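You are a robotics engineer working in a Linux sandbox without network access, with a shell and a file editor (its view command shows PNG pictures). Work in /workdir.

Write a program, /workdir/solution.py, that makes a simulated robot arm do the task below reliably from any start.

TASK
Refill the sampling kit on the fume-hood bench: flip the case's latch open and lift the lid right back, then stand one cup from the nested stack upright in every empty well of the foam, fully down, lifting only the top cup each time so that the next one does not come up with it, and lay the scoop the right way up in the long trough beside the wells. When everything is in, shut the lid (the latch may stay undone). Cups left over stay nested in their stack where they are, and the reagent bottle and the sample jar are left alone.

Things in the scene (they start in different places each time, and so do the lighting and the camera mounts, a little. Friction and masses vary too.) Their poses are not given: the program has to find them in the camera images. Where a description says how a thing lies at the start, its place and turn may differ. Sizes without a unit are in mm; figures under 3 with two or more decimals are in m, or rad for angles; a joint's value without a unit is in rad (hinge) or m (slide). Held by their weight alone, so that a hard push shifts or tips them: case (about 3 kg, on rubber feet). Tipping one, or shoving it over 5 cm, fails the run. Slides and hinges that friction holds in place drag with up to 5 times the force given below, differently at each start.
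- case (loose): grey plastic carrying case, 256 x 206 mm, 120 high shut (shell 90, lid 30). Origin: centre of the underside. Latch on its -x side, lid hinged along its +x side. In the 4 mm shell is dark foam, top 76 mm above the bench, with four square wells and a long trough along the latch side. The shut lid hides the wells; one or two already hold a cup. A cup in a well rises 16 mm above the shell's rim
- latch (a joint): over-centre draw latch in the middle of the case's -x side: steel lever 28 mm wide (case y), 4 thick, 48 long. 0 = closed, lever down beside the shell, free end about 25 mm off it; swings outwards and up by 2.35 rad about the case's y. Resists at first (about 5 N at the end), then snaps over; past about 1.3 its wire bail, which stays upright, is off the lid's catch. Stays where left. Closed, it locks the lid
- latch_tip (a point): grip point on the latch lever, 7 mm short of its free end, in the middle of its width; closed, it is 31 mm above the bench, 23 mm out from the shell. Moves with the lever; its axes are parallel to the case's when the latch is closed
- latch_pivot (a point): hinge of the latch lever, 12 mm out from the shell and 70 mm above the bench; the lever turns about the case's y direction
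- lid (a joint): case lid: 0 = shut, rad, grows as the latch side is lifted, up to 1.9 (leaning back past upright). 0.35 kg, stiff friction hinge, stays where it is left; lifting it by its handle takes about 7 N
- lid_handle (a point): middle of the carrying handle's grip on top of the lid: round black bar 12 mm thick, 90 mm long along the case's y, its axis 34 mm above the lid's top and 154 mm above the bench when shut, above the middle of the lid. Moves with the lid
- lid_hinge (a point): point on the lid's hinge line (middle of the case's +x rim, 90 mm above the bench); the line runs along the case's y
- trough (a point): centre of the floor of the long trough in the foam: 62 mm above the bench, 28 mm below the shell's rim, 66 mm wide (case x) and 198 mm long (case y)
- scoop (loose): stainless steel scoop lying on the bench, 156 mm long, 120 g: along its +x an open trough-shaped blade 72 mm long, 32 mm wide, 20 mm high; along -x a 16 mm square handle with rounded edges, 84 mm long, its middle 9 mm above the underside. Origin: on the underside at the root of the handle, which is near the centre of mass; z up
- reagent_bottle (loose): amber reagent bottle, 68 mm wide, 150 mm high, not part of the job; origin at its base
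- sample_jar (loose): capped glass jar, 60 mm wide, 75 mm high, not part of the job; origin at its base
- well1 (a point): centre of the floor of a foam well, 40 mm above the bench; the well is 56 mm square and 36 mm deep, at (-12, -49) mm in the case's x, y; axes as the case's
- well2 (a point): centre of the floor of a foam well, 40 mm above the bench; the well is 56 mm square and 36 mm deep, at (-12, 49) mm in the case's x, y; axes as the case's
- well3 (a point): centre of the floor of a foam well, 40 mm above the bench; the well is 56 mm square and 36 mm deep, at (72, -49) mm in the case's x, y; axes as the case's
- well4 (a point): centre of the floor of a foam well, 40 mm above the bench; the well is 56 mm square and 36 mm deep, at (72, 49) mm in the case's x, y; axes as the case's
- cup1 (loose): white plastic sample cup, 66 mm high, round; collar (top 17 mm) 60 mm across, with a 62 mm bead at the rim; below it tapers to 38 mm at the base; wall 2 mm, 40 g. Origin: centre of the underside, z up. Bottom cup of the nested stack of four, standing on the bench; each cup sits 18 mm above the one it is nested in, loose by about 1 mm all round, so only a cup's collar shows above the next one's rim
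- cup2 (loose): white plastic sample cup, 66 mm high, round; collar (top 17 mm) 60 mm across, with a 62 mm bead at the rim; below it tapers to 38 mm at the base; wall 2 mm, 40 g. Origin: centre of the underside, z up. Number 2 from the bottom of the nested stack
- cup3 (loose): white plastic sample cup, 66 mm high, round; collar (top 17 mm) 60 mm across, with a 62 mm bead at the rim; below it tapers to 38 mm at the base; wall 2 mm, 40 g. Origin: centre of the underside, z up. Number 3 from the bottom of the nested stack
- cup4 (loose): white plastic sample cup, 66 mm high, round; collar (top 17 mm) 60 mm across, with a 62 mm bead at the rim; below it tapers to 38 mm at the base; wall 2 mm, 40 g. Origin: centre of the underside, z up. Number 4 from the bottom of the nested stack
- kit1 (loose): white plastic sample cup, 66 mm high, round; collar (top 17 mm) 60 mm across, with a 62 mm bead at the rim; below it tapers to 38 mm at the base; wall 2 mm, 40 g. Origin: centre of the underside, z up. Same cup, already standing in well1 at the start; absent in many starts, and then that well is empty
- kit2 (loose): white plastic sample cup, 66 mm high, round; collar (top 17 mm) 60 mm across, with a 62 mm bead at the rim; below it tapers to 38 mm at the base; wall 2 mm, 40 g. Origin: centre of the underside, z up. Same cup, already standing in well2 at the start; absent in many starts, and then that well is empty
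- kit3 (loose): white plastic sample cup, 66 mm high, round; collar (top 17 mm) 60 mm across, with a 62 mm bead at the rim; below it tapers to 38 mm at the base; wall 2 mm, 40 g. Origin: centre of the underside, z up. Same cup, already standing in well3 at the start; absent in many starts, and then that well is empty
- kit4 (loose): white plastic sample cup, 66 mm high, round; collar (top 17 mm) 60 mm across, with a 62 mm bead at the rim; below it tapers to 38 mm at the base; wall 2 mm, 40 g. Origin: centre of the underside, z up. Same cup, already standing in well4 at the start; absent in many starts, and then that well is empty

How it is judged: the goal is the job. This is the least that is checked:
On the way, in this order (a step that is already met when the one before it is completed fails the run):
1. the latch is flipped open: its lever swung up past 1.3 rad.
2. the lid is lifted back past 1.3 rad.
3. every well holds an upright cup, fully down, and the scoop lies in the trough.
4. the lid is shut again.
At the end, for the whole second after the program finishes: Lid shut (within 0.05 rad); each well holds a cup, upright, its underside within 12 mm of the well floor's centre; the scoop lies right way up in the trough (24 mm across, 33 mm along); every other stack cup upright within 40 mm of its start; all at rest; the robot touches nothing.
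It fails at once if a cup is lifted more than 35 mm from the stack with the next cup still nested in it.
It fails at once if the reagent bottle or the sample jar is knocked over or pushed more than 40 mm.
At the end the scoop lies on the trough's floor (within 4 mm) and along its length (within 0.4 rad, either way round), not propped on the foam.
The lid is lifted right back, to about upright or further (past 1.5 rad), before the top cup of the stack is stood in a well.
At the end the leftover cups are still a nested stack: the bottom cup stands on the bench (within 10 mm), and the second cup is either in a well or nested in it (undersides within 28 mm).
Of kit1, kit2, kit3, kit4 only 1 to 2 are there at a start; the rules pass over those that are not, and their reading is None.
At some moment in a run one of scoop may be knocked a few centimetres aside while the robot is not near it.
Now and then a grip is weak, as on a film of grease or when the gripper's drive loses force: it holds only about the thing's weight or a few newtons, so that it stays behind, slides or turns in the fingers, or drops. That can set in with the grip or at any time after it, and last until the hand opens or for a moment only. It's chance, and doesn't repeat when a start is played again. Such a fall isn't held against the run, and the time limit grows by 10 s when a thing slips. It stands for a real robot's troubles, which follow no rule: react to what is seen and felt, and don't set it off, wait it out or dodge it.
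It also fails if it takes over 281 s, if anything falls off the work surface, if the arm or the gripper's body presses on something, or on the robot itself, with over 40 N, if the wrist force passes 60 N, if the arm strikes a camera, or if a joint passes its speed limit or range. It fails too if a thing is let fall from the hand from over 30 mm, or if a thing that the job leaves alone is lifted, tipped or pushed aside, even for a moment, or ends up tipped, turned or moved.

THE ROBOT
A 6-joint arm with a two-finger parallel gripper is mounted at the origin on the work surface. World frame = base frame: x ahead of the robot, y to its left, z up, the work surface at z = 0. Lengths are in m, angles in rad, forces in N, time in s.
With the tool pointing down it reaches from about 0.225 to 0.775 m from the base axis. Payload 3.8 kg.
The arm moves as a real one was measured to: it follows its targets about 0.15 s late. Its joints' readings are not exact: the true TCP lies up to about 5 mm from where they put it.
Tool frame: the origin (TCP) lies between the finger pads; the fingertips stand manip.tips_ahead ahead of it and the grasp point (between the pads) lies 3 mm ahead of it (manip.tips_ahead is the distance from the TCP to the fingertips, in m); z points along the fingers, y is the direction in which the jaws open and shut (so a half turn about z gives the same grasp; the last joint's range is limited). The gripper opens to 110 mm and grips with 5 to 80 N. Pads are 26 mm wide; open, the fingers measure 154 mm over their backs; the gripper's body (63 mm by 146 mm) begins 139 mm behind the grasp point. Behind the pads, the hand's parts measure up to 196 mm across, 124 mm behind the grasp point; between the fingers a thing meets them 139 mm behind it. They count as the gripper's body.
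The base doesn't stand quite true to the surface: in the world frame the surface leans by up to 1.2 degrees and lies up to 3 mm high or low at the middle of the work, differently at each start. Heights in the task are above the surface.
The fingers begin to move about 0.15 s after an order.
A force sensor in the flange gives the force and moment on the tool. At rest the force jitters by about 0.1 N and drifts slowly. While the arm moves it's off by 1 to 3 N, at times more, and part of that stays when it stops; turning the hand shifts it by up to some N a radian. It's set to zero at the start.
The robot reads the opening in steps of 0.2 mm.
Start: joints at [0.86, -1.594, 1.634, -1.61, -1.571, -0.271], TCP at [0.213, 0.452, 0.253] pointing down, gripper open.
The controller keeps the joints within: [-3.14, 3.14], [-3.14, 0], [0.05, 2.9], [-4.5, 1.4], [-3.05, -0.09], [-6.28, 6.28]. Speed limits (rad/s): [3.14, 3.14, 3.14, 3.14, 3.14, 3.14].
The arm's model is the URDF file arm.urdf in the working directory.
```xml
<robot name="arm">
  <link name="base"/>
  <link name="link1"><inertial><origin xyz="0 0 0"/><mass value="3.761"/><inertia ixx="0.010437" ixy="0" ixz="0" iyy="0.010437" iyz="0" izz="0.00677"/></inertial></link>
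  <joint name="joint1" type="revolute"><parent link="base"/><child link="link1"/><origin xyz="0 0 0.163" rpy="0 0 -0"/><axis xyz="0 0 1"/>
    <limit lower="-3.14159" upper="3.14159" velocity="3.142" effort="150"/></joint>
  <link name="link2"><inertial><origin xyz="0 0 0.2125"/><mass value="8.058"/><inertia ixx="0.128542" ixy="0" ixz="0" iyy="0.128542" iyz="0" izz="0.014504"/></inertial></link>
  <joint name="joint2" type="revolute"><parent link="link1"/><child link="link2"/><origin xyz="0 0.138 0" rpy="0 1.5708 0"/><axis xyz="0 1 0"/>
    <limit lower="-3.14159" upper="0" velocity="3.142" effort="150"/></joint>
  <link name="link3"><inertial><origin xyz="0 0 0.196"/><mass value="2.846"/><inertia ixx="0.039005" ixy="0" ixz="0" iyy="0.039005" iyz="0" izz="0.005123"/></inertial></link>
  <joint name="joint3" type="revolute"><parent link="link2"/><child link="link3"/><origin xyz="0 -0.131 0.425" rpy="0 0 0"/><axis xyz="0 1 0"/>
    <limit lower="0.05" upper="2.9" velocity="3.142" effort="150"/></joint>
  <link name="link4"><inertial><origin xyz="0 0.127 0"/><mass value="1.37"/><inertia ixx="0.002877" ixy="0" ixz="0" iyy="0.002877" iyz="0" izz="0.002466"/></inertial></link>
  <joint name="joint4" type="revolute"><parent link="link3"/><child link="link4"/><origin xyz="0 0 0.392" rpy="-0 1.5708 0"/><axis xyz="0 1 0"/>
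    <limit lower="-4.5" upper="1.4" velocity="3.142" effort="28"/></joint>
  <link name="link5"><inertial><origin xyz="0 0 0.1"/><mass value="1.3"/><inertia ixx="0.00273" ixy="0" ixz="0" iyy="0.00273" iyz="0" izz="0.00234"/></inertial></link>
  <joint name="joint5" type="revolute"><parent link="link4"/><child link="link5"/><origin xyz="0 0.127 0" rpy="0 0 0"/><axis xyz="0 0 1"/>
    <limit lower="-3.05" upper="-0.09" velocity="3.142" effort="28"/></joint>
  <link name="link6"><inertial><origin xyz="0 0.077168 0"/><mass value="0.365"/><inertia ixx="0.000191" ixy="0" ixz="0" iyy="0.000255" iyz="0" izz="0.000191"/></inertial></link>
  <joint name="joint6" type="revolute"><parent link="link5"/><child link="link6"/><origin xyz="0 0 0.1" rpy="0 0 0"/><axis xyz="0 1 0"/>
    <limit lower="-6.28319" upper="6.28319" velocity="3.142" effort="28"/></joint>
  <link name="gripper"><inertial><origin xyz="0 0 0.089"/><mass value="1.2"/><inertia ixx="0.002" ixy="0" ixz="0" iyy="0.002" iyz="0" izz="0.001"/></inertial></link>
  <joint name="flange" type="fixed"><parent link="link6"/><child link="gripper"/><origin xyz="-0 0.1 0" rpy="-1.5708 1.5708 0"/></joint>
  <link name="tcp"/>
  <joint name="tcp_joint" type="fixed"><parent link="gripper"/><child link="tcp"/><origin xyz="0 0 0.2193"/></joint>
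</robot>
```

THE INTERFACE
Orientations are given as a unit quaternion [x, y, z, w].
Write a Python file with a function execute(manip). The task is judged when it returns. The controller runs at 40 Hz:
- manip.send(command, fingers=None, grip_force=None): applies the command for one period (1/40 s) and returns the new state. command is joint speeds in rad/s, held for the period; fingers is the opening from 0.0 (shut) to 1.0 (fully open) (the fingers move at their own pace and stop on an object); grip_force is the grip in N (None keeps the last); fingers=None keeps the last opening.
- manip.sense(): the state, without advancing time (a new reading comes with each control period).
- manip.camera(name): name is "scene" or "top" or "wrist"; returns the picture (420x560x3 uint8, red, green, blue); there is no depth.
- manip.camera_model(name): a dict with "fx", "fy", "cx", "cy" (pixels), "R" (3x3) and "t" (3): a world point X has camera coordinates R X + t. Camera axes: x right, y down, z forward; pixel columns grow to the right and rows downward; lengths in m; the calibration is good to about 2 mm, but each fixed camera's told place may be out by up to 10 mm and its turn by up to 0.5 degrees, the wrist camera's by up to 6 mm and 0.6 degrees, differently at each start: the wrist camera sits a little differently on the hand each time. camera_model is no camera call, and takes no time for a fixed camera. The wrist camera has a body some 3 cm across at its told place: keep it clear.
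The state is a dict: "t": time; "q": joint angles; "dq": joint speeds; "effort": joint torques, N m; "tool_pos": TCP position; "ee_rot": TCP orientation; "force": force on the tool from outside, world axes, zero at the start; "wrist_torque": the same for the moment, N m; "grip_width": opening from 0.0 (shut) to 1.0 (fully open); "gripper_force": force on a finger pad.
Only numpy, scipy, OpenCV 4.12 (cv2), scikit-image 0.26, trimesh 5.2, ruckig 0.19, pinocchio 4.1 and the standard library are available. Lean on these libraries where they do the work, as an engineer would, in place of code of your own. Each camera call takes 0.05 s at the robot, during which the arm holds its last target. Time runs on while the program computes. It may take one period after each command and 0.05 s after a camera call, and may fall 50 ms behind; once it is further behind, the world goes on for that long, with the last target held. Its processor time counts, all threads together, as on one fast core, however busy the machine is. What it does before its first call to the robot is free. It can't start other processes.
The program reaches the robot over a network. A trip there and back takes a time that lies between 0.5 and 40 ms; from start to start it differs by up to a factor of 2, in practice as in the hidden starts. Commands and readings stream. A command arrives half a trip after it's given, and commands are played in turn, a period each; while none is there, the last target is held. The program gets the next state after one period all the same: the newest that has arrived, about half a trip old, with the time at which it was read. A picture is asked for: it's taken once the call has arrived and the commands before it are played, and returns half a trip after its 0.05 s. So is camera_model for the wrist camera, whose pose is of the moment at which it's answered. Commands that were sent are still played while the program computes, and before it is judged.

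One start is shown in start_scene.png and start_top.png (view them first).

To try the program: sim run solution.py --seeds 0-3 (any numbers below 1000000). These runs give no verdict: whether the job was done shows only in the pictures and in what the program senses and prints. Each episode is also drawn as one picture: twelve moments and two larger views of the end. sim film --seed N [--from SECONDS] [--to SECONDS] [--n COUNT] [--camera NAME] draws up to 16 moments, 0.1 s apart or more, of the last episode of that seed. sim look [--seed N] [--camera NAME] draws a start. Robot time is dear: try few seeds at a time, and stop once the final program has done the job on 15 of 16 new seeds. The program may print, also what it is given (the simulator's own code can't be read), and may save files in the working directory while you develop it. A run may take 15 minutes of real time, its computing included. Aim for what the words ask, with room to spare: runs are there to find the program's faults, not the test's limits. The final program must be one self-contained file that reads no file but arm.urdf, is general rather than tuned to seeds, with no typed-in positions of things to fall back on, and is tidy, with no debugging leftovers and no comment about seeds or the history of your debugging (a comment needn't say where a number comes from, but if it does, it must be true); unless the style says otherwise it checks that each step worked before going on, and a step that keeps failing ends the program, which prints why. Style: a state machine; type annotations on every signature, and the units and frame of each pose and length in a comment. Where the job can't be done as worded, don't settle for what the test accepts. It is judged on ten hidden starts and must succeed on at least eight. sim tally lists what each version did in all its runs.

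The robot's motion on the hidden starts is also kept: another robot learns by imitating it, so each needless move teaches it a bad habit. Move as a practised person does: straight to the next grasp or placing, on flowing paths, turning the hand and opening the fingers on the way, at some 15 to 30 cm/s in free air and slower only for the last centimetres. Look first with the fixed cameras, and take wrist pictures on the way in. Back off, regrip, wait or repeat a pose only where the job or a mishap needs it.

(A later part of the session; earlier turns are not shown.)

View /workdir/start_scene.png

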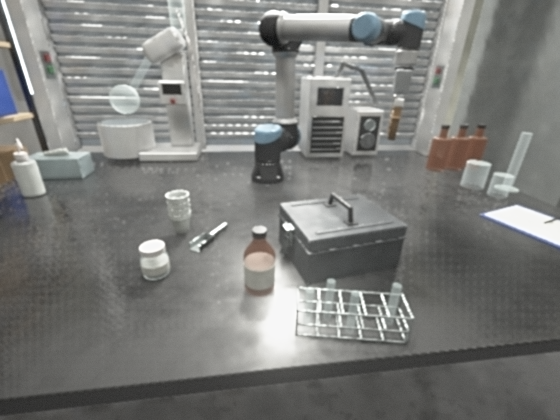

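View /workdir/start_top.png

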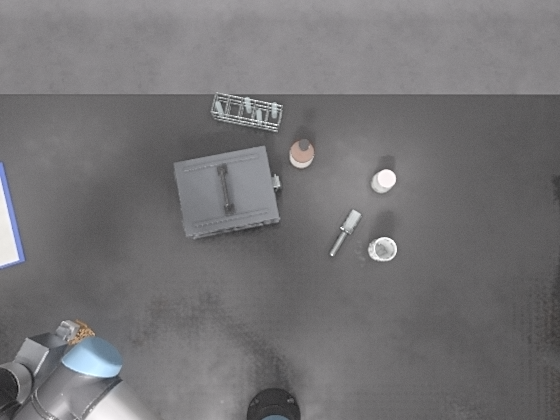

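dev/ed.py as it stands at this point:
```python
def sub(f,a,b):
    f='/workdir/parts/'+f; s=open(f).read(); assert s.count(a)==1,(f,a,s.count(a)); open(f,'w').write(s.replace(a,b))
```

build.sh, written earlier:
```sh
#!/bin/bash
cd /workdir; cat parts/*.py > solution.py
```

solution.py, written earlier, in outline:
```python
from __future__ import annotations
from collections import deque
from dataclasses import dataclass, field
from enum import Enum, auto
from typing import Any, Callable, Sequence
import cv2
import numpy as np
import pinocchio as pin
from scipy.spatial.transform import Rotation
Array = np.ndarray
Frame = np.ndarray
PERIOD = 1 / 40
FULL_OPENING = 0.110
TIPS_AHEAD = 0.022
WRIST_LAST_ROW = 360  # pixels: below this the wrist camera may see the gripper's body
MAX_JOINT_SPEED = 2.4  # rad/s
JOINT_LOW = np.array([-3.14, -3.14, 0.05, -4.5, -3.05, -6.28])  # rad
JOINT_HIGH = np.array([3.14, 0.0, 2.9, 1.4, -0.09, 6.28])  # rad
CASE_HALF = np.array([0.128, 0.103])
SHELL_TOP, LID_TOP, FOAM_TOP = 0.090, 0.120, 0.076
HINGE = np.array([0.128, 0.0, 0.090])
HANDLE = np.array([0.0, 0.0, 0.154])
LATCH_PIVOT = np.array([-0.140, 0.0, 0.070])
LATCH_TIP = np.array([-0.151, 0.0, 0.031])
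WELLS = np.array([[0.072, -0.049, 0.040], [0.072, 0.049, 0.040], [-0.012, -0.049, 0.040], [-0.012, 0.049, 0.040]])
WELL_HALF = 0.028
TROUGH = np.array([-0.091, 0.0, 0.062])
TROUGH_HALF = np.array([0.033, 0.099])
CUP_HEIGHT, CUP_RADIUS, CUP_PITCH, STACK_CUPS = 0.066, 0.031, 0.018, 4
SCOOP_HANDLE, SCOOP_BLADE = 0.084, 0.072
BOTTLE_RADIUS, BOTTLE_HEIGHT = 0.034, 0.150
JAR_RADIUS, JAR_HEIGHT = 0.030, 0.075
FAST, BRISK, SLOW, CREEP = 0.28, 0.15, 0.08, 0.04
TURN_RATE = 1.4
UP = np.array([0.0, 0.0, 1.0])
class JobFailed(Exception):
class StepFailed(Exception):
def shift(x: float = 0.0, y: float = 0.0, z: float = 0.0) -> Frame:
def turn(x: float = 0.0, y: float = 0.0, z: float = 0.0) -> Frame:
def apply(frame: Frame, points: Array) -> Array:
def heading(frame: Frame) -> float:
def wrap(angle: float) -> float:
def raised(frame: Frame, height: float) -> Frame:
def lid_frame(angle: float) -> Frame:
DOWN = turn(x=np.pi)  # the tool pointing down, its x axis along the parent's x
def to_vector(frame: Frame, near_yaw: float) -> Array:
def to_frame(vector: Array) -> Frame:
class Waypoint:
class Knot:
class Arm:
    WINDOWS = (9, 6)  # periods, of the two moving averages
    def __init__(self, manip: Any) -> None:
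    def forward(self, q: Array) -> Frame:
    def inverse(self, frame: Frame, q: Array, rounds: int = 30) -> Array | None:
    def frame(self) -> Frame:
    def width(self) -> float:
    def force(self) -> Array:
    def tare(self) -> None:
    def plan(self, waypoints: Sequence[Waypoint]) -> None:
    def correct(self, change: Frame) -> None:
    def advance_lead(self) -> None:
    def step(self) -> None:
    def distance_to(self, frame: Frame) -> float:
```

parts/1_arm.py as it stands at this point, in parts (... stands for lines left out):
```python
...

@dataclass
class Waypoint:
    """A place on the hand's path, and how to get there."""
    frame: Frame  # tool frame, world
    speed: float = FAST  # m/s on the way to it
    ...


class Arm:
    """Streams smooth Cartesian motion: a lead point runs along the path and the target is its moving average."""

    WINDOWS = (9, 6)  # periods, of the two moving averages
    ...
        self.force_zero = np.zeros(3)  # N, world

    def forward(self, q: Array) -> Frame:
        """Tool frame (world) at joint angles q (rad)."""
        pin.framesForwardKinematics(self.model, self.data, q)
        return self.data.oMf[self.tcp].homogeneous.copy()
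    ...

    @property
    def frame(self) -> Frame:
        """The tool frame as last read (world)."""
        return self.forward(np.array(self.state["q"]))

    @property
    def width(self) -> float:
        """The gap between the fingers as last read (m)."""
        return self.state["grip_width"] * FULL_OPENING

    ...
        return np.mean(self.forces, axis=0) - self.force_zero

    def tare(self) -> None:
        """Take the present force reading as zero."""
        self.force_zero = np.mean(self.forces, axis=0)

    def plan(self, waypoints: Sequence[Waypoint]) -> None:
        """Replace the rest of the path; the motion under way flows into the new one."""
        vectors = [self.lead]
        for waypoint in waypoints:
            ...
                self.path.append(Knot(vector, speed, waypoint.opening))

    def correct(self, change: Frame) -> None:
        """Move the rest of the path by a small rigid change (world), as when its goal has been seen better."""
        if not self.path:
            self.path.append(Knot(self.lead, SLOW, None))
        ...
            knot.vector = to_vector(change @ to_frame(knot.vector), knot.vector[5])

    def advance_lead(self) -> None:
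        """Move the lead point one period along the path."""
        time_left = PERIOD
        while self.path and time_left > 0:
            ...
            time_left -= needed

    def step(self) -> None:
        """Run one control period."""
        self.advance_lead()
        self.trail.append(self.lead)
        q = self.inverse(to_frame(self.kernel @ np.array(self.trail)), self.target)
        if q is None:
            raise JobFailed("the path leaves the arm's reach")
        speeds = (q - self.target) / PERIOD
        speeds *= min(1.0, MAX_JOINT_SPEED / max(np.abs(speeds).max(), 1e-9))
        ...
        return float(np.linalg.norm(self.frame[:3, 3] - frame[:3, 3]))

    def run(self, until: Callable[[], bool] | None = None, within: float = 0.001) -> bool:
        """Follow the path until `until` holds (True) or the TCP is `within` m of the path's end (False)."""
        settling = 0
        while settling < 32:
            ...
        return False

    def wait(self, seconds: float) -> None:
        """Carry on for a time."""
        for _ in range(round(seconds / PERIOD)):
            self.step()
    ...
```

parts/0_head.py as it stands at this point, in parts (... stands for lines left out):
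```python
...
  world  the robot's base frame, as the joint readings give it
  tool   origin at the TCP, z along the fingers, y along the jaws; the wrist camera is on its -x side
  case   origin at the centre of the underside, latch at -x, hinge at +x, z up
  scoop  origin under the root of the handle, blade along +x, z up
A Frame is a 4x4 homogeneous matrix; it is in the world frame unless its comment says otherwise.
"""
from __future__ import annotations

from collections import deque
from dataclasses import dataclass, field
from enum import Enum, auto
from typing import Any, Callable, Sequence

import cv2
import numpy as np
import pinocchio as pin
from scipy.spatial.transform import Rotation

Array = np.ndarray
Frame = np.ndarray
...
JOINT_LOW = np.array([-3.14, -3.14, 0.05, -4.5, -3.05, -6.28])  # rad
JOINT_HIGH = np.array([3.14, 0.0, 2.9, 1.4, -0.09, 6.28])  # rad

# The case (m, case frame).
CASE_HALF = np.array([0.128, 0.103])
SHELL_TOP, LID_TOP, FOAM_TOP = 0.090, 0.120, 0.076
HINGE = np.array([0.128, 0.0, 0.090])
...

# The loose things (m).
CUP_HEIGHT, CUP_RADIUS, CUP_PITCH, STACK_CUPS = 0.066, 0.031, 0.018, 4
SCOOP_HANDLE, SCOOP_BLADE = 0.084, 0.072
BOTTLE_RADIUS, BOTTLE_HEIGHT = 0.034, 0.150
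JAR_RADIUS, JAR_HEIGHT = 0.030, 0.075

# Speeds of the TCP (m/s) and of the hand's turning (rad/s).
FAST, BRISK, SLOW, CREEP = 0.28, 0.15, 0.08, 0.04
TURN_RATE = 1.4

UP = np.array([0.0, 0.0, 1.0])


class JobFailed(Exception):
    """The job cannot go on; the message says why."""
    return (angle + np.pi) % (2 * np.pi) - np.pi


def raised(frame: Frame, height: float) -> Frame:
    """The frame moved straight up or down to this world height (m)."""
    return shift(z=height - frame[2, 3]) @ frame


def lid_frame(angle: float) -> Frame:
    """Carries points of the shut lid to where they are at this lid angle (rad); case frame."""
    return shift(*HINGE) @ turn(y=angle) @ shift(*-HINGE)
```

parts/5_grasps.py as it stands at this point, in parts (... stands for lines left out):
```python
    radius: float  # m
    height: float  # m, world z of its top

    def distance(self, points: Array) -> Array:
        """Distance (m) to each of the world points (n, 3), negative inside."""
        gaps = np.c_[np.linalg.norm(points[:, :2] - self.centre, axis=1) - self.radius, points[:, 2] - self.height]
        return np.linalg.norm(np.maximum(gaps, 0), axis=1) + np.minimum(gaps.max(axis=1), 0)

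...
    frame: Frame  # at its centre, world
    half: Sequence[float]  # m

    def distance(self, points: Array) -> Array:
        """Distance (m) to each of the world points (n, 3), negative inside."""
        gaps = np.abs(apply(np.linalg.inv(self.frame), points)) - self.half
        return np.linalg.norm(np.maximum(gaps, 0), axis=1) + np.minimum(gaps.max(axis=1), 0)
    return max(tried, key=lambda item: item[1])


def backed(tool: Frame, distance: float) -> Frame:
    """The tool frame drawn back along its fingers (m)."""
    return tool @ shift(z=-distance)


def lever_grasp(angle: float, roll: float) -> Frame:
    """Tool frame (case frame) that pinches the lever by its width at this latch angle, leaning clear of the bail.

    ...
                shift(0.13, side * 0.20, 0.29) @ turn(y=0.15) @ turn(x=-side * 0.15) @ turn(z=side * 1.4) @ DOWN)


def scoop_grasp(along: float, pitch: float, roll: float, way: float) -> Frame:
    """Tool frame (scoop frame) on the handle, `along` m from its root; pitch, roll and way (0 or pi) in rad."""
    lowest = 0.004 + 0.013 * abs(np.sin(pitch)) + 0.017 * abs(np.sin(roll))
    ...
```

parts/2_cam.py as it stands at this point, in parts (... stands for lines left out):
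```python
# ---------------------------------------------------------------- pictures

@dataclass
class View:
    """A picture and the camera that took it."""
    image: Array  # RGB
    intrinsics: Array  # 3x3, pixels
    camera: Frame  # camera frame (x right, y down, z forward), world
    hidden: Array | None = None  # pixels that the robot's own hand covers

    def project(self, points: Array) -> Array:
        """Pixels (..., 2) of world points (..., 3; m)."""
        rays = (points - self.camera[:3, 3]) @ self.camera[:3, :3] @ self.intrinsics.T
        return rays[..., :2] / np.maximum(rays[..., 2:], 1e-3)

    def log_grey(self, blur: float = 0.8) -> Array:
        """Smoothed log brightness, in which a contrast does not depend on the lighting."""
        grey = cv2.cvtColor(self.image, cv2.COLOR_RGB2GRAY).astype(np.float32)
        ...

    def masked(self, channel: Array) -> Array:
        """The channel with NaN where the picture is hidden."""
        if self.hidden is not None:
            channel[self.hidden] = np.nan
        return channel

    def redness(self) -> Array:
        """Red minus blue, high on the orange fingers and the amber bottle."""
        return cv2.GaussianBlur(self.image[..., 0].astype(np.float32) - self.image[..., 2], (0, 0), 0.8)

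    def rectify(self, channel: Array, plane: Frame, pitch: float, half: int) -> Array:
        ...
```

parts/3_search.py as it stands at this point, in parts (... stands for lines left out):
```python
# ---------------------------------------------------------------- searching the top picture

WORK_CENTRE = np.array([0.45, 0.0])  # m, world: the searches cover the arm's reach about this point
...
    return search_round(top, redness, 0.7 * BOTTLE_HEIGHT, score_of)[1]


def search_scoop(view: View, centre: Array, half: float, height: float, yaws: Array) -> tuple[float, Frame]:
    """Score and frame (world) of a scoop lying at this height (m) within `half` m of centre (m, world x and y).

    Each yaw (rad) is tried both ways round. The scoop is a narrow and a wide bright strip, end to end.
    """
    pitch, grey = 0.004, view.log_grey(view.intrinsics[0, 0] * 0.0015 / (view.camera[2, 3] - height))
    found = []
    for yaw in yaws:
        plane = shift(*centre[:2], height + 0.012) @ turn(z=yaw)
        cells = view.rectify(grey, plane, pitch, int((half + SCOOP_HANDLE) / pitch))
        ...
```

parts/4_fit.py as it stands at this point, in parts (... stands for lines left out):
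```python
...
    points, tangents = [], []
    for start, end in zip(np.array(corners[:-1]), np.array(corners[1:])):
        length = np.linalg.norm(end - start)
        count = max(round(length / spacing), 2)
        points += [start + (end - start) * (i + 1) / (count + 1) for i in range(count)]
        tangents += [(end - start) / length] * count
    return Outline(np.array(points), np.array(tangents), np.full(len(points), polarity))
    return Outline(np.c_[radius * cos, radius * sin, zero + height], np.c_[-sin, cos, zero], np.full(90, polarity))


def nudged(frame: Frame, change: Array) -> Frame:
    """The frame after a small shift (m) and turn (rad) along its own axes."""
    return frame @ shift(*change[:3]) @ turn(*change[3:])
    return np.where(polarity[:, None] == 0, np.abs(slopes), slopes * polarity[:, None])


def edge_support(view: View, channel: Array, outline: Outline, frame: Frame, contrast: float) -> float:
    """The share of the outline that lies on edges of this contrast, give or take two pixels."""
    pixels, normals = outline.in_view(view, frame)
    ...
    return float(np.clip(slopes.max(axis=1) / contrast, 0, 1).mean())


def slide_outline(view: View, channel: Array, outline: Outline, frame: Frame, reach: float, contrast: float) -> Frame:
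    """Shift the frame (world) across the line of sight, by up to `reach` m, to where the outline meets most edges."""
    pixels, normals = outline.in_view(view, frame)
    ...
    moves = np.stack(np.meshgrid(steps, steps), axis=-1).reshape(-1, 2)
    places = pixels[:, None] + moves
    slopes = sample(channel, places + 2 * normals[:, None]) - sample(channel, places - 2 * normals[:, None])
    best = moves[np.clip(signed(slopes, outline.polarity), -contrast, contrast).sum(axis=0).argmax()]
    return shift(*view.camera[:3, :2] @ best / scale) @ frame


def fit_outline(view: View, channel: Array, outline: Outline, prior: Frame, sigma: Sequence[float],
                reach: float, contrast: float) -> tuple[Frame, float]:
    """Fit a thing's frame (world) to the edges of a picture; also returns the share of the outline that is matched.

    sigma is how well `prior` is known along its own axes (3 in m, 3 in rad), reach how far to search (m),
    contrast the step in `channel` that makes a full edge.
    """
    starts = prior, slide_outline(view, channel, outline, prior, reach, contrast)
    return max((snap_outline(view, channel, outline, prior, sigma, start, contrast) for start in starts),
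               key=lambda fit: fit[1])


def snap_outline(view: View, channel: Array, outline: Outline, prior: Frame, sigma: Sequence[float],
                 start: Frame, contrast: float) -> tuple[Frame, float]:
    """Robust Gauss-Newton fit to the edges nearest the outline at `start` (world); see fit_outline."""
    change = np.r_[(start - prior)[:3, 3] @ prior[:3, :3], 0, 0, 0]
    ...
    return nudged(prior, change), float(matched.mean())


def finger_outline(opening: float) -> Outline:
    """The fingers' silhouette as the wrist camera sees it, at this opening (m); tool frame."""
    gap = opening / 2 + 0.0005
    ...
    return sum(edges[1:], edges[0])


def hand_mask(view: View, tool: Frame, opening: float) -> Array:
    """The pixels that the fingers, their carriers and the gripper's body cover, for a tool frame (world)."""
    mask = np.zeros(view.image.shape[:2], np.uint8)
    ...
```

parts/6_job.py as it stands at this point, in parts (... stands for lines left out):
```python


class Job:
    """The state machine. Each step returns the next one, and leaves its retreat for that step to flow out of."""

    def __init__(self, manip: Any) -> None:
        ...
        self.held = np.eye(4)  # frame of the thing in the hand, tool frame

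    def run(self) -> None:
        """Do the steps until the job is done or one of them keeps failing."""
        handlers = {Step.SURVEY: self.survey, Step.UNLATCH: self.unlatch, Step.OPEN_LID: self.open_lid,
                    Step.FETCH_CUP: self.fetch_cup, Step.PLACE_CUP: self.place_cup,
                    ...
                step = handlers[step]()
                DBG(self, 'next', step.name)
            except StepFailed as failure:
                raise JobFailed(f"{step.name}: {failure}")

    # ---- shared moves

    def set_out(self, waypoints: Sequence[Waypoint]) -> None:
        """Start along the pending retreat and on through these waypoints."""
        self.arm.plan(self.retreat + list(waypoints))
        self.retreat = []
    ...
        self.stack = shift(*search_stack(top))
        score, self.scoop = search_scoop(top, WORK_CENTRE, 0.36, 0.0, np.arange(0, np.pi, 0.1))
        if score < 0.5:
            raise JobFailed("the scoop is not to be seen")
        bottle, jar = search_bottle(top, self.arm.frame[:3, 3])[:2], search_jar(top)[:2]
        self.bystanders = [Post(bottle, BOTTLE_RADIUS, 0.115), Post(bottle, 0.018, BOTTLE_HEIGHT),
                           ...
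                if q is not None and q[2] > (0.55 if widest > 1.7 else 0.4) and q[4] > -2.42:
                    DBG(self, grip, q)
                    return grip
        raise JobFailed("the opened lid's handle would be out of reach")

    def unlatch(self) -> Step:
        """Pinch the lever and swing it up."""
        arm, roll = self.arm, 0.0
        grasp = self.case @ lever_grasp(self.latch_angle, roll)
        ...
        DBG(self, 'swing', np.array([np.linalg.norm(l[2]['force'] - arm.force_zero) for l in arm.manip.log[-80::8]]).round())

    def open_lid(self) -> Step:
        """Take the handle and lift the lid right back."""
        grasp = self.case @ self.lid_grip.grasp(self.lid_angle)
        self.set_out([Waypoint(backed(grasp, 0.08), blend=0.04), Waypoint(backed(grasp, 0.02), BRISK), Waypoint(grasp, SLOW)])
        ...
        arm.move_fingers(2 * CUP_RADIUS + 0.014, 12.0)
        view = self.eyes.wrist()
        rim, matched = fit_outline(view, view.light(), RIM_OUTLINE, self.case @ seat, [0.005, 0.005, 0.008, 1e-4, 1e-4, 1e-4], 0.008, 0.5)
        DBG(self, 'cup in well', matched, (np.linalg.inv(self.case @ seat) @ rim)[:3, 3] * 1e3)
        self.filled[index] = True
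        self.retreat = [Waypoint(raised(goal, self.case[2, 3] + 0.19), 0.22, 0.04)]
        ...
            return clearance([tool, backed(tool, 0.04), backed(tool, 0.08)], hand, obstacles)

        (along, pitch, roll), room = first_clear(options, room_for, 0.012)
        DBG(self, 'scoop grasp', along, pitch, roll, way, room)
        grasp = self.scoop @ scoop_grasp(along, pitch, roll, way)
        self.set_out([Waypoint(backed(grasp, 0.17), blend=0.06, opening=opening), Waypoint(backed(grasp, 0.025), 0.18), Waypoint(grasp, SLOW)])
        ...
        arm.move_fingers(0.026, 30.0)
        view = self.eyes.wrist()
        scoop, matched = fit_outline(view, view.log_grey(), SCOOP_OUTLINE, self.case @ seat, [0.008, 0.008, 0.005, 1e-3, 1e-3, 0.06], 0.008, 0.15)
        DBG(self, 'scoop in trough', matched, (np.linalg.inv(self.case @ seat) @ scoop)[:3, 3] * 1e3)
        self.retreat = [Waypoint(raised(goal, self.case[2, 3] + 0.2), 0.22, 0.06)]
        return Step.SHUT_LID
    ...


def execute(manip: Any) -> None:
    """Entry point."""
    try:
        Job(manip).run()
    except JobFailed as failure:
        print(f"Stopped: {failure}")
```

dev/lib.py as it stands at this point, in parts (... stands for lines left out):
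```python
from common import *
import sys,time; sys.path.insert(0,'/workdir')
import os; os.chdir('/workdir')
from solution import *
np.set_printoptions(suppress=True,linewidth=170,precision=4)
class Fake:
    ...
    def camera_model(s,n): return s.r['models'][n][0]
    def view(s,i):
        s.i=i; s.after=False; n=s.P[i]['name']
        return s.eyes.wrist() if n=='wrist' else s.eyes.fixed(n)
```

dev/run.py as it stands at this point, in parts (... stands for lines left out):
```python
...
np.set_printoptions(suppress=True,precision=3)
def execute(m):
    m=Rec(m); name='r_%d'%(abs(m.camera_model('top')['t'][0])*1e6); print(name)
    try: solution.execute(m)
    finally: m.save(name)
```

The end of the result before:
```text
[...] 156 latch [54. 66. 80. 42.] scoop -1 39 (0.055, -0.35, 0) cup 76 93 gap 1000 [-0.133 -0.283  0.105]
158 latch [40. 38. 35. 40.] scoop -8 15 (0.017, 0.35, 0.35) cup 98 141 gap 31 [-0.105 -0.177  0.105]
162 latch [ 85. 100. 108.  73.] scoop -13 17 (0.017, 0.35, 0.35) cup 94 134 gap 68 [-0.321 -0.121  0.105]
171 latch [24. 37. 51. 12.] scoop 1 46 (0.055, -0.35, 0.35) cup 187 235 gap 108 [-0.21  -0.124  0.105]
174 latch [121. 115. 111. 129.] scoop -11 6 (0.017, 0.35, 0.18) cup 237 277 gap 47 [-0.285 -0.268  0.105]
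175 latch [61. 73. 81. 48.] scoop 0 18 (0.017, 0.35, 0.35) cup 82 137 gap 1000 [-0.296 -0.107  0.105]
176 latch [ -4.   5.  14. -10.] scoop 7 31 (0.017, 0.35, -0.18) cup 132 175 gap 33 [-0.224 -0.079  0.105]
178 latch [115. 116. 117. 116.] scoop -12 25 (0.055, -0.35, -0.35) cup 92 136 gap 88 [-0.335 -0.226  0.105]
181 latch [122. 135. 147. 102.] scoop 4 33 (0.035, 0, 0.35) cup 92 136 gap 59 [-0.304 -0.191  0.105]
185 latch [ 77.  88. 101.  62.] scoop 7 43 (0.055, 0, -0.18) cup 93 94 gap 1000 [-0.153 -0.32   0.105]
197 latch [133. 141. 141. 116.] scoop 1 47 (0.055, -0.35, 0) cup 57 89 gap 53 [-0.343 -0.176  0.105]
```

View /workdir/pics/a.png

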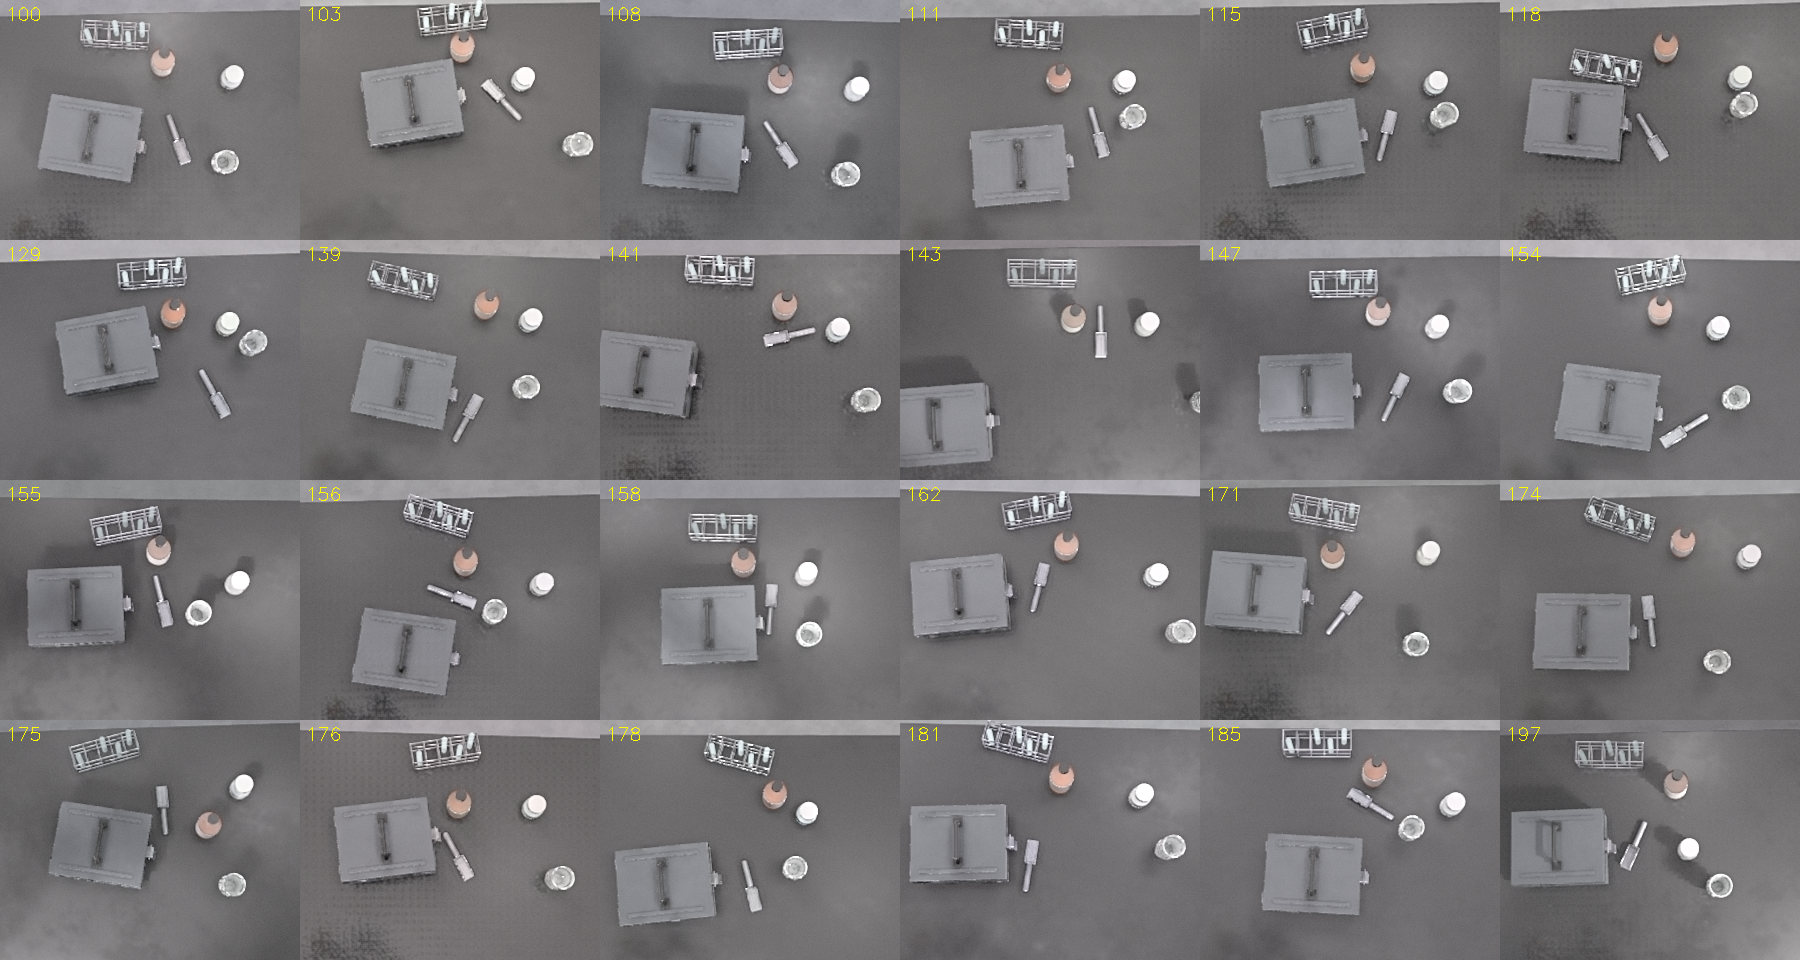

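```bash
cd /workdir; cat > parts/1_arm.py <<'E'
# ---------------------------------------------------------------- the arm

@dataclass
class Waypoint:
    """A place on the hand's path, and how to get there."""
    frame: Frame  # tool frame, world
    speed: float = FAST  # m/s on the way to it
    blend: float = 0.0  # m before and after it over which the corner is rounded
    opening: float | None = None  # m between the fingers, ordered on setting out for it


@dataclass
class Knot:
    """A point of the path with its corners rounded."""
    vector: Array  # tool pose, as from to_vector
    speed: float  # m/s
    opening: float | None  # m


class Arm:
    """Streams smooth Cartesian motion: a lead point runs along the path and the target is its moving average."""

    WINDOWS = (9, 6)  # periods, of the two moving averages
    GIVE_RATE = 0.0007  # m/s per N, when giving way
    GIVE_DEADBAND = 3.0  # N

    def __init__(self, manip: Any) -> None:
        self.manip = manip
        self.model = pin.buildModelFromUrdf("arm.urdf")
        self.data = self.model.createData()
        self.tcp = self.model.getFrameId("tcp")
        self.kernel = np.convolve(*[np.ones(n) / n for n in self.WINDOWS])
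        self.state = manip.sense()
        self.target = np.array(self.state["q"])  # rad, the joint targets that the controller holds
        self.lead = to_vector(self.forward(self.target), 0.0)
        self.trail = np.tile(self.lead, (len(self.kernel), 1))  # the lead's latest poses, oldest first
        self.path: deque[Knot] = deque()
        self.opening = FULL_OPENING  # m, as ordered
        self.grip_force = 20.0  # N, as ordered
        self.forces = deque([np.zeros(3)], maxlen=3)  # N, world: the latest readings
        self.force_zero = np.zeros(3)  # N, world
        self.force_limit = FREE_AIR_FORCE  # N
        self.giving = False  # whether the path gives way to forces across it

    def forward(self, q: Array) -> Frame:
        """Tool frame (world) at joint angles q (rad)."""
        pin.framesForwardKinematics(self.model, self.data, q)
        return self.data.oMf[self.tcp].homogeneous.copy()

    def inverse(self, frame: Frame) -> Array | None:
        """Joint angles (rad) near the present ones for a tool frame (world); None if it is out of reach or range."""
        q = self.target
        for _ in range(60):
            now = self.forward(q)
            error = np.r_[frame[:3, 3] - now[:3, 3], pin.log3(frame[:3, :3] @ now[:3, :3].T)]
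            if np.linalg.norm(error) < 2e-5:
                return q if np.all((q > JOINT_LOW + 0.05) & (q < JOINT_HIGH - 0.05)) else None
            jac = pin.computeFrameJacobian(self.model, self.data, q, self.tcp, pin.LOCAL_WORLD_ALIGNED)
            change = jac.T @ np.linalg.solve(jac @ jac.T + 1e-5 * np.eye(6), error)
            q = q + change * min(1.0, 0.4 / np.abs(change).max())
        return None

    def at_ease(self, frame: Frame, elbow: float = 0.35) -> bool:
        """Whether a tool frame (world) leaves the elbow bent by `elbow` rad and the gripper clear of the wrist."""
        q = self.inverse(frame)
        return q is not None and q[2] > elbow and -2.42 < q[4] < -0.5

    def link_origins(self) -> Array:
        """The shoulder, elbow and wrist joints and the TCP (m, world), as last read."""
        tcp = self.frame[:3, 3]
        return np.array([*(self.data.oMi[i].translation for i in range(1, 7)), tcp])

    @property
    def frame(self) -> Frame:
        """The tool frame as last read (world)."""
        return self.forward(np.array(self.state["q"]))

    @property
    def aim(self) -> Frame:
        """The tool frame of the lead point (world): where the hand stops if the path ends here."""
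        return to_frame(self.lead)

    @property
    def width(self) -> float:
        """The gap between the fingers as last read (m)."""
        return self.state["grip_width"] * FULL_OPENING

    @property
    def force(self) -> Array:
        """The force on the tool, averaged over the latest readings, since the last tare (N, world)."""
        return np.mean(self.forces, axis=0) - self.force_zero

    def tare(self) -> None:
        """Take the present force reading as zero."""
        self.force_zero = np.mean(self.forces, axis=0)

    def distance_to(self, frame: Frame) -> float:
        """How far the TCP is from the origin of a world frame (m)."""
        return float(np.linalg.norm(self.frame[:3, 3] - frame[:3, 3]))

    def plan(self, waypoints: Sequence[Waypoint]) -> None:
        """Replace the rest of the path; the motion under way flows into the new one."""
        vectors = [self.lead]
        for waypoint in waypoints:
            vectors.append(to_vector(waypoint.frame, vectors[-1][5]))
        self.path.clear()
        for i, waypoint in enumerate(waypoints):
            corner = vectors[i + 1]
            if waypoint.blend <= 0 or i + 1 == len(waypoints):
                self.path.append(Knot(corner, waypoint.speed, waypoint.opening))
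                continue
            ends = []
            for other in (vectors[i], vectors[i + 2]):
                length = max(np.linalg.norm((other - corner)[:3]), 1e-6)
                ends.append(corner + (other - corner) * min(0.5, waypoint.blend / length))
            for s in np.linspace(0, 1, 9):
                vector = (1 - s) ** 2 * ends[0] + 2 * s * (1 - s) * corner + s ** 2 * ends[1]
                speed = (1 - s) * waypoint.speed + s * waypoints[i + 1].speed
                self.path.append(Knot(vector, speed, waypoint.opening))

    def correct(self, change: Frame) -> None:
        """Move the rest of the path by a small rigid change (world), as when its goal has been seen better."""
        if not self.path:
            self.path.append(Knot(self.lead, SLOW, None))
        for knot in self.path:
            knot.vector = to_vector(change @ to_frame(knot.vector), knot.vector[5])

    def advance_lead(self) -> None:
        """Move the lead point one period along the path."""
        time_left = PERIOD
        while self.path and time_left > 0:
            knot = self.path[0]
            if knot.opening is not None:
                self.opening = knot.opening
            gap = knot.vector - self.lead
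            needed = max(np.linalg.norm(gap[:3]) / knot.speed, np.linalg.norm(gap[3:]) / TURN_RATE)
            if needed > time_left:
                self.lead = self.lead + gap * time_left / needed
            else:
                self.lead = self.path.popleft().vector
            time_left -= needed
        self.trail = np.vstack([self.trail[1:], self.lead])

    def give_way(self) -> None:
        """Shift the whole path with the force across it, so that the hand follows a hinge's true arc."""
        heading_now = (self.trail[3] - self.trail[0])[:3]
        heading_now /= np.linalg.norm(heading_now) + 1e-6
        across = self.force - heading_now * (heading_now @ self.force)
        size = max(np.linalg.norm(across), self.GIVE_DEADBAND)
        move = np.r_[across * (1 - self.GIVE_DEADBAND / size) * self.GIVE_RATE * PERIOD, 0, 0, 0]
        self.lead, self.trail = self.lead + move, self.trail + move
        for knot in self.path:
            knot.vector = knot.vector + move

    def step(self) -> None:
        """Run one control period."""
        self.advance_lead()
        if self.giving:
            self.give_way()
        q = self.inverse(to_frame(self.kernel @ self.trail))
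        if q is None:
            raise JobFailed("the path leaves the arm's reach")
        speeds = (q - self.target) / PERIOD
        speeds *= min(1.0, MAX_JOINT_SPEED / max(np.abs(speeds).max(), 1e-9))
        self.target = self.target + speeds * PERIOD
        self.state = self.manip.send(speeds, self.opening / FULL_OPENING, self.grip_force)
        self.forces.append(np.array(self.state["force"]))
        if np.linalg.norm(self.force) > self.force_limit:
            raise StepFailed(f"the hand met a force of over {self.force_limit:.0f} N")

    def run(self, until: Callable[[], bool] = lambda: False, within: float = 0.003) -> bool:
        """Follow the path until `until` holds (True) or the TCP is `within` m of the path's end (False)."""
        settling = 0
        while not until():
            if not self.path:
                settling += 1
                if self.distance_to(self.aim) < within or settling > 32:
                    return False
            self.step()
        return True

    def wait(self, seconds: float) -> None:
        """Carry on for a time."""
        for _ in range(round(seconds / PERIOD)):
            self.step()

    def halt(self, touching: bool = False) -> None:
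        """Drop the path and stop: at the present target, or, when touching something, where the hand is."""
        self.path.clear()
        self.lead = to_vector(self.frame, self.lead[5]) if touching else self.kernel @ self.trail
        self.trail[:] = self.lead

    def move_fingers(self, opening: float, force: float) -> None:
        """Order an opening (m) with a grip force (N), and wait until the fingers are there or have stalled."""
        self.opening, self.grip_force = opening, force
        self.wait(0.175)
        widths: deque[float] = deque(maxlen=3)
        for _ in range(80):
            self.step()
            widths.append(self.width)
            if abs(self.width - opening) < 0.002 or (len(widths) == 3 and np.ptp(widths) < 0.0005):
                break


E
cd dev; python3 - <<'E'
from ed import sub
import re
sub('0_head.py','from dataclasses import dataclass, field','from dataclasses import dataclass')
sub('0_head.py','from collections import deque','from collections import Counter, deque')
sub('0_head.py','from scipy.spatial.transform import Rotation\n','')
sub('0_head.py','''TURN_RATE = 1.4
''','''TURN_RATE = 1.4

# Forces at which the hand stops (N): in free air, and while it grips or works a hinge.
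FREE_AIR_FORCE, WORKING_FORCE = 22.0, 38.0
''')
sub('0_head.py','''  scoop  origin''','''  cup    origin at the centre of the rim, z from the base towards the rim
  scoop  origin''')
sub('0_head.py','''def lid_frame(''','''def backed(tool: Frame, distance: float) -> Frame:
    """The tool frame drawn back along its fingers (m)."""
    return tool @ shift(z=-distance)


def lever_frame(angle: float) -> Frame:
    """Carries points of the closed lever to where they are at this latch angle (rad); case frame."""
    return shift(*LATCH_PIVOT) @ turn(y=angle) @ shift(*-LATCH_PIVOT)


def lid_frame(''')
sub('0_head.py','''SCOOP_HANDLE, SCOOP_BLADE = 0.084, 0.072
''','''CUP_LYING_TILT = 1.35  # rad from upright, of a cup that rests on its collar and the edge of its base
SCOOP_HANDLE, SCOOP_BLADE = 0.084, 0.072
''')
sub('0_head.py','''# The case (m, case frame).
''','''# The case (m, case frame). The wells nearest the hinge come first, and are filled first.
''')
sub('2_cam.py','''    def log_grey(''','''    def point_at(self, pixel: Array, height: float) -> Array:
        """The world point (m) at this height that a pixel sees."""
        ray = self.camera[:3, :3] @ np.linalg.solve(self.intrinsics, [*pixel, 1])
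        return self.camera[:3, 3] + ray * (height - self.camera[2, 3]) / ray[2]

    def scale_at(self, height: float) -> float:
        """Pixels per m on a level plane at this world height (m), for a camera that looks down."""
        return self.intrinsics[0, 0] / (self.camera[2, 3] - height)

    def hide(self, points: Array) -> None:
        """Mark the convex hull of these world points (m) as hidden."""
        cv2.fillConvexPoly(self.hidden, cv2.convexHull(self.project(points).astype(np.int32)), 1)

    def log_grey(''')
sub('2_cam.py','''    hidden: Array | None = None  # pixels that the robot's own hand covers
''','''    hidden: Array = field(init=False)  # 1 at the pixels that are to be ignored

    def __post_init__(self) -> None:
        self.hidden = np.zeros(self.image.shape[:2], np.uint8)
''')
sub('0_head.py','from dataclasses import dataclass','from dataclasses import dataclass, field')
sub('2_cam.py','''        if self.hidden is not None:
            channel[self.hidden] = np.nan
''','''        channel[self.hidden > 0] = np.nan
''')
sub('2_cam.py','''        return cv2.GaussianBlur(self.image[..., 0].astype(np.float32) - self.image[..., 2], (0, 0), 0.8)''','''        return self.masked(cv2.GaussianBlur(self.image[..., 0].astype(np.float32) - self.image[..., 2], (0, 0), 0.8))''')
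sub('3_search.py','''    pitch, grey = 0.004, view.log_grey(view.intrinsics[0, 0] * 0.0015 / (view.camera[2, 3] - height))
''','''    pitch = 0.004
    grey = View(view.image, view.intrinsics, view.camera).log_grey(0.0015 * view.scale_at(height))
''')
sub('3_search.py','''height: float, yaws: Array) ->''','''height: float) ->''')
sub('3_search.py','''    Each yaw (rad) is tried both ways round. The scoop is''','''    The scoop is''')
sub('3_search.py','for yaw in yaws:','for yaw in np.arange(0, np.pi, 0.1):')
sub('3_search.py','# ---------------------------------------------------------------- searching the top picture','# ---------------------------------------------------------------- searching a picture')
open('../parts/3_search.py','a').write('''def search_white_blob(view: View, near: Array, before: View | None = None) -> Array | None:
    """The pixel of the white, cup-sized blob nearest to a world point (m) that is not hidden.

    With `before`, an earlier picture from the same fixed camera, only blobs that are new count.
    """
    scale = view.scale_at(near[2])
    grey = View(view.image, view.intrinsics, view.camera).log_grey()
    window = np.ones((int(0.1 * scale) | 1,) * 2, np.uint8)
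    white = (cv2.morphologyEx(grey, cv2.MORPH_TOPHAT, window) > 0.3) & (view.hidden == 0)
    if before is not None:
        white &= grey - before.log_grey() > 0.25
    white = cv2.morphologyEx(white.astype(np.uint8), cv2.MORPH_CLOSE, np.ones((int(0.008 * scale) | 1,) * 2))
    white = cv2.morphologyEx(white, cv2.MORPH_OPEN, (annulus(0, 0.0185 * scale) > 0).astype(np.uint8))
    _, _, stats, centres = cv2.connectedComponentsWithStats(white)
    centres = centres[1:][stats[1:, cv2.CC_STAT_AREA] < (0.085 * scale) ** 2]
    return min(centres, key=lambda centre: np.linalg.norm(centre - view.project(near)), default=None)


''')
s=open('../parts/4_fit.py').read()
a=s.index('def edge_support'); b=s.index('def slide_outline'); s=s[:a]+s[b:]
a=s.index('def hand_mask')
s=s[:a]+'''# Outlines in the case frame, the scoop frame and the cup frame.
LID_OUTLINE = rectangle((0, 0, LID_TOP), CASE_HALF, 0)
RIBS_OUTLINE = (rectangle((0, 0.0785, 0.123), (0.104, 0.005), 1, 0.008)
                + rectangle((0, -0.0785, 0.123), (0.104, 0.005), 1, 0.008))
LEVER_OUTLINE = polyline([(-0.142, 0.014, 0.062), (-0.156, 0.014, 0.023), (-0.156, -0.014, 0.023),
                          (-0.142, -0.014, 0.062)], 0, 0.002)
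SCOOP_OUTLINE = (polyline([(-0.076, -0.008, 0.012), (-0.004, -0.008, 0.012)], 1, 0.003)
                 + polyline([(-0.004, 0.008, 0.012), (-0.076, 0.008, 0.012)], 1, 0.003)
                 + polyline([(0, -0.016, 0.020), (0.068, -0.016, 0.020)], 1, 0.003)
                 + polyline([(0.068, 0.016, 0.020), (0, 0.016, 0.020)], 1, 0.003)
                 + polyline([(0, 0.016, 0.020), (0, 0.009, 0.020)], 1, 0.0015)
                 + polyline([(0, -0.009, 0.020), (0, -0.016, 0.020)], 1, 0.0015)
                 + polyline([(-0.083, 0.004, 0.009), (-0.083, -0.004, 0.009)], 1, 0.001)
                 + polyline([(SCOOP_BLADE, -0.012, 0.002), (SCOOP_BLADE, 0.012, 0.002)], 1, 0.002))
HOLLOW_OUTLINE = polyline([(0.06, 0.0138, 0.020), (0.002, 0.0138, 0.020), (0.002, -0.0138, 0.020),
                           (0.06, -0.0138, 0.020)], -1, 0.002)  # inside the blade's walls
RIM_OUTLINE = circle(CUP_RADIUS, 0, 1)
CUP_POINTS = np.vstack([circle(radius, height, 1).points[::2]
                        for radius, height in ((CUP_RADIUS, -0.001), (0.030, -0.017), (0.019, -CUP_HEIGHT))])


def interior_outline(filled: Sequence[bool]) -> Outline:
    """The open case's rim, trough, empty wells and cups; case frame."""
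    foam_edge = TROUGH[0] + TROUGH_HALF[0]
    outline = (rectangle((0, 0, SHELL_TOP), CASE_HALF - 0.004, -1)
               + polyline([(foam_edge, -0.09, FOAM_TOP), (foam_edge, 0.09, FOAM_TOP)], -1))
    for well, has_cup in zip(WELLS, filled):
        if has_cup:
            rim = RIM_OUTLINE.moved(shift(*well) @ shift(z=CUP_HEIGHT))
            outline += Outline(rim.points[::3], rim.tangents[::3], rim.polarity[::3])
        else:
            outline += rectangle((*well[:2], FOAM_TOP), (WELL_HALF, WELL_HALF), -1)
    return outline


def lid_outline(view: View, lid: Frame, bar_polarity: int = -1) -> Outline:
    """The lid's top, ribs and handle bar (case frame, lid shut), as seen when that frame is carried to `lid` (world)."""
    sight = apply(np.linalg.inv(lid), view.camera[:3, 3]) - HANDLE
    across = np.cross([0, 1, 0], sight)
    across *= 0.006 / np.linalg.norm(across)
    ends = np.array([[0, -0.042, 0], [0, 0.042, 0]])
    return (LID_OUTLINE + RIBS_OUTLINE + polyline(HANDLE + across + ends, bar_polarity, 0.003)
            + polyline(HANDLE - across - ends, bar_polarity, 0.003))


def cup_outline(view: View, cup: Frame) -> Outline:
    """The silhouette (cup frame) of a cup that is at `cup` (world)."""
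    pixels = view.project(apply(cup, CUP_POINTS)).astype(np.float32)
    hull = cv2.convexHull(pixels, clockwise=True, returnPoints=False).ravel()
    return polyline(CUP_POINTS[np.r_[hull, hull[0]]], 1, 0.003)


def fit_loose_cup(view: View, prior: Frame, sigma: Sequence[float]) -> Fit:
    """Fit a cup in any attitude by its silhouette; prior (world) and sigma are as for fit_outline."""
    light = view.light()
    first = fit_outline(view, light, cup_outline(view, prior), prior, sigma, 0.016, 0.4)
    return snap_outline(view, light, cup_outline(view, first.frame), prior, sigma, first.frame, 0.4)


def fit_scoop(view: View, prior: Frame, height_sigma: float, tilt_sigma: float = 0.001) -> Fit:
    """Fit the scoop near `prior` (world), whose height (m) and tilt (rad) are known to these sigmas."""
    sigma = [0.008, 0.008, height_sigma, 0.001, tilt_sigma, 0.06]
    return fit_outline(view, view.log_grey(), SCOOP_OUTLINE, prior, sigma, 0.016, 0.15)


class Eyes:
    """The top and wrist cameras."""

    # A finger and its carrier, with a margin: half the width (m), and the corners (m outward from the pad, tool z).
    HAND_PARTS = ((0.0145, ((0, 0.023), (0.006, 0.023), (0.052, -0.074), (0, -0.074))),
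                  (0.017, ((0, -0.078), (0.060, -0.078), (0.060, -0.130), (0, -0.130))))

    def __init__(self, manip: Any, arm: Arm) -> None:
        self.manip, self.arm = manip, arm
        self.top_model = manip.camera_model("top")
        told = view_from_model(manip.camera("wrist"), manip.camera_model("wrist"))
        self.intrinsics = told.intrinsics
        self.mount = np.linalg.inv(arm.frame) @ told.camera  # the wrist camera, tool frame
        self.calibrate_mount(told.image)

    def calibrate_mount(self, image: Array) -> None:
        """Correct the wrist camera's told place by where it sees the open fingers."""
        view = View(image, self.intrinsics, np.eye(4))
        view.hidden[WRIST_LAST_ROW:] = 1
        fingers = finger_outline(self.arm.width).moved(np.linalg.inv(self.mount))
        fit = fit_outline(view, view.redness(), fingers, np.eye(4), [0.003] * 3 + [0.005] * 3, 0.008, 6)
        if fit.matched < 0.3:
            raise JobFailed("the wrist camera does not see the fingers")
        self.mount = self.mount @ np.linalg.inv(fit.frame)

    def top(self, error: Array = np.zeros(3)) -> View:
        """A top picture; `error` (m, world) is added to the camera's told place."""
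        view = view_from_model(self.manip.camera("top"), self.top_model)
        view.camera = shift(*error) @ view.camera
        return view

    def wrist(self) -> View:
        """A wrist picture with the hand hidden, placed by the joint angles 0.05 s before the reading that follows it."""
        before = self.manip.sense()
        image = self.manip.camera("wrist")
        after = self.manip.sense()
        share = 1 - 0.05 / max(after["t"] - before["t"], 0.05)
        tool = self.arm.forward((1 - share) * np.array(before["q"]) + share * np.array(after["q"]))
        view = View(image, self.intrinsics, tool @ self.mount)
        view.hidden[WRIST_LAST_ROW:] = 1
        pad = after["grip_width"] * FULL_OPENING / 2 - 0.001
        for half, corners in self.HAND_PARTS:
            for side in (1, -1):
                view.hide(apply(tool, [(0.002 + x, side * (pad + y), z) for y, z in corners for x in (-half, half)]))
        return view
'''
s=s.replace('''def nudged(''','''@dataclass
class Fit:
    """The result of fitting an outline."""
    frame: Frame  # the thing's frame, world
    matched: float  # the share of the outline in view that lies on edges


def best(fits: Iterable[Fit]) -> Fit:
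    """The fit that matches most."""
    return max(fits, key=lambda fit: fit.matched)


def nudged(''')
s=s.replace('''contrast: float) -> tuple[Frame, float]:
    """Fit a thing's frame (world) to the edges of a picture; also returns the share of the outline that is matched.''','''contrast: float) -> Fit:
    """Fit a thing's frame (world) to the edges of a picture.''')
s=s.replace('''    return max((snap_outline(view, channel, outline, prior, sigma, start, contrast) for start in starts),
               key=lambda fit: fit[1])''','''    return best(snap_outline(view, channel, outline, prior, sigma, start, contrast) for start in starts)''')
a=s.index('def snap_outline'); b=s.index('def finger_outline')
s=s[:a]+'''def nearest_edges(channel: Array, pixels: Array, normals: Array, polarity: Array, window: float) -> tuple[Array, Array]:
    """Offsets (pixels) along the normals to the strongest edge within about `window`, and its step; NaN if unseen."""
    steps = np.arange(-window - 1, window + 1.1, 0.5)
    profile = sample(channel, pixels[:, None] + steps[:, None] * normals[:, None])
    slopes, steps = signed(profile[:, 4:] - profile[:, :-4], polarity), steps[2:-2]
    top = (slopes * np.exp(-0.5 * (steps / window) ** 2))[:, 1:-1].argmax(axis=1) + 1
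    before, at, after = (slopes[np.arange(len(top)), top + i] for i in (-1, 0, 1))
    offsets = steps[top] + np.clip(0.25 * (after - before) / (2 * at - before - after + 1e-9), -0.5, 0.5)
    return offsets, np.where(np.isfinite(profile).all(axis=1), at * (at >= np.maximum(before, after)), np.nan)


def snap_outline(view: View, channel: Array, outline: Outline, prior: Frame, sigma: Sequence[float],
                 start: Frame, contrast: float) -> Fit:
    """Robust Gauss-Newton fit to the edges nearest the outline at `start` (world); see fit_outline."""
    away = np.linalg.inv(prior) @ start
    change = np.r_[away[:3, 3], pin.log3(away[:3, :3])]
    stiffness = 1 / np.square(sigma)
    matched = 0.0
    for window in (7.0, 6.0, 4.0, 3.0, 3.0, 2.5, 2.5):  # pixels
        pixels, normals = outline.in_view(view, nudged(prior, change))
        offsets, strengths = nearest_edges(channel, pixels, normals, outline.polarity, window)
        trust = np.clip(np.nan_to_num(strengths) / contrast, 0, 1) ** 2
        jac = np.stack([((view.project(apply(nudged(prior, change + 1e-5 * axis), outline.points)) - pixels)
                         * normals).sum(axis=1) / 1e-5 for axis in np.eye(6)], axis=1)
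        update = np.zeros(6)
        for _ in range(4):
            weights = trust / (1 + ((offsets - jac @ update) / (0.3 * window)) ** 2) ** 2 / 2
            update = np.linalg.solve((jac.T * weights) @ jac + np.diag(stiffness),
                                     (jac.T * weights) @ offsets - stiffness * change)
        change = change + update
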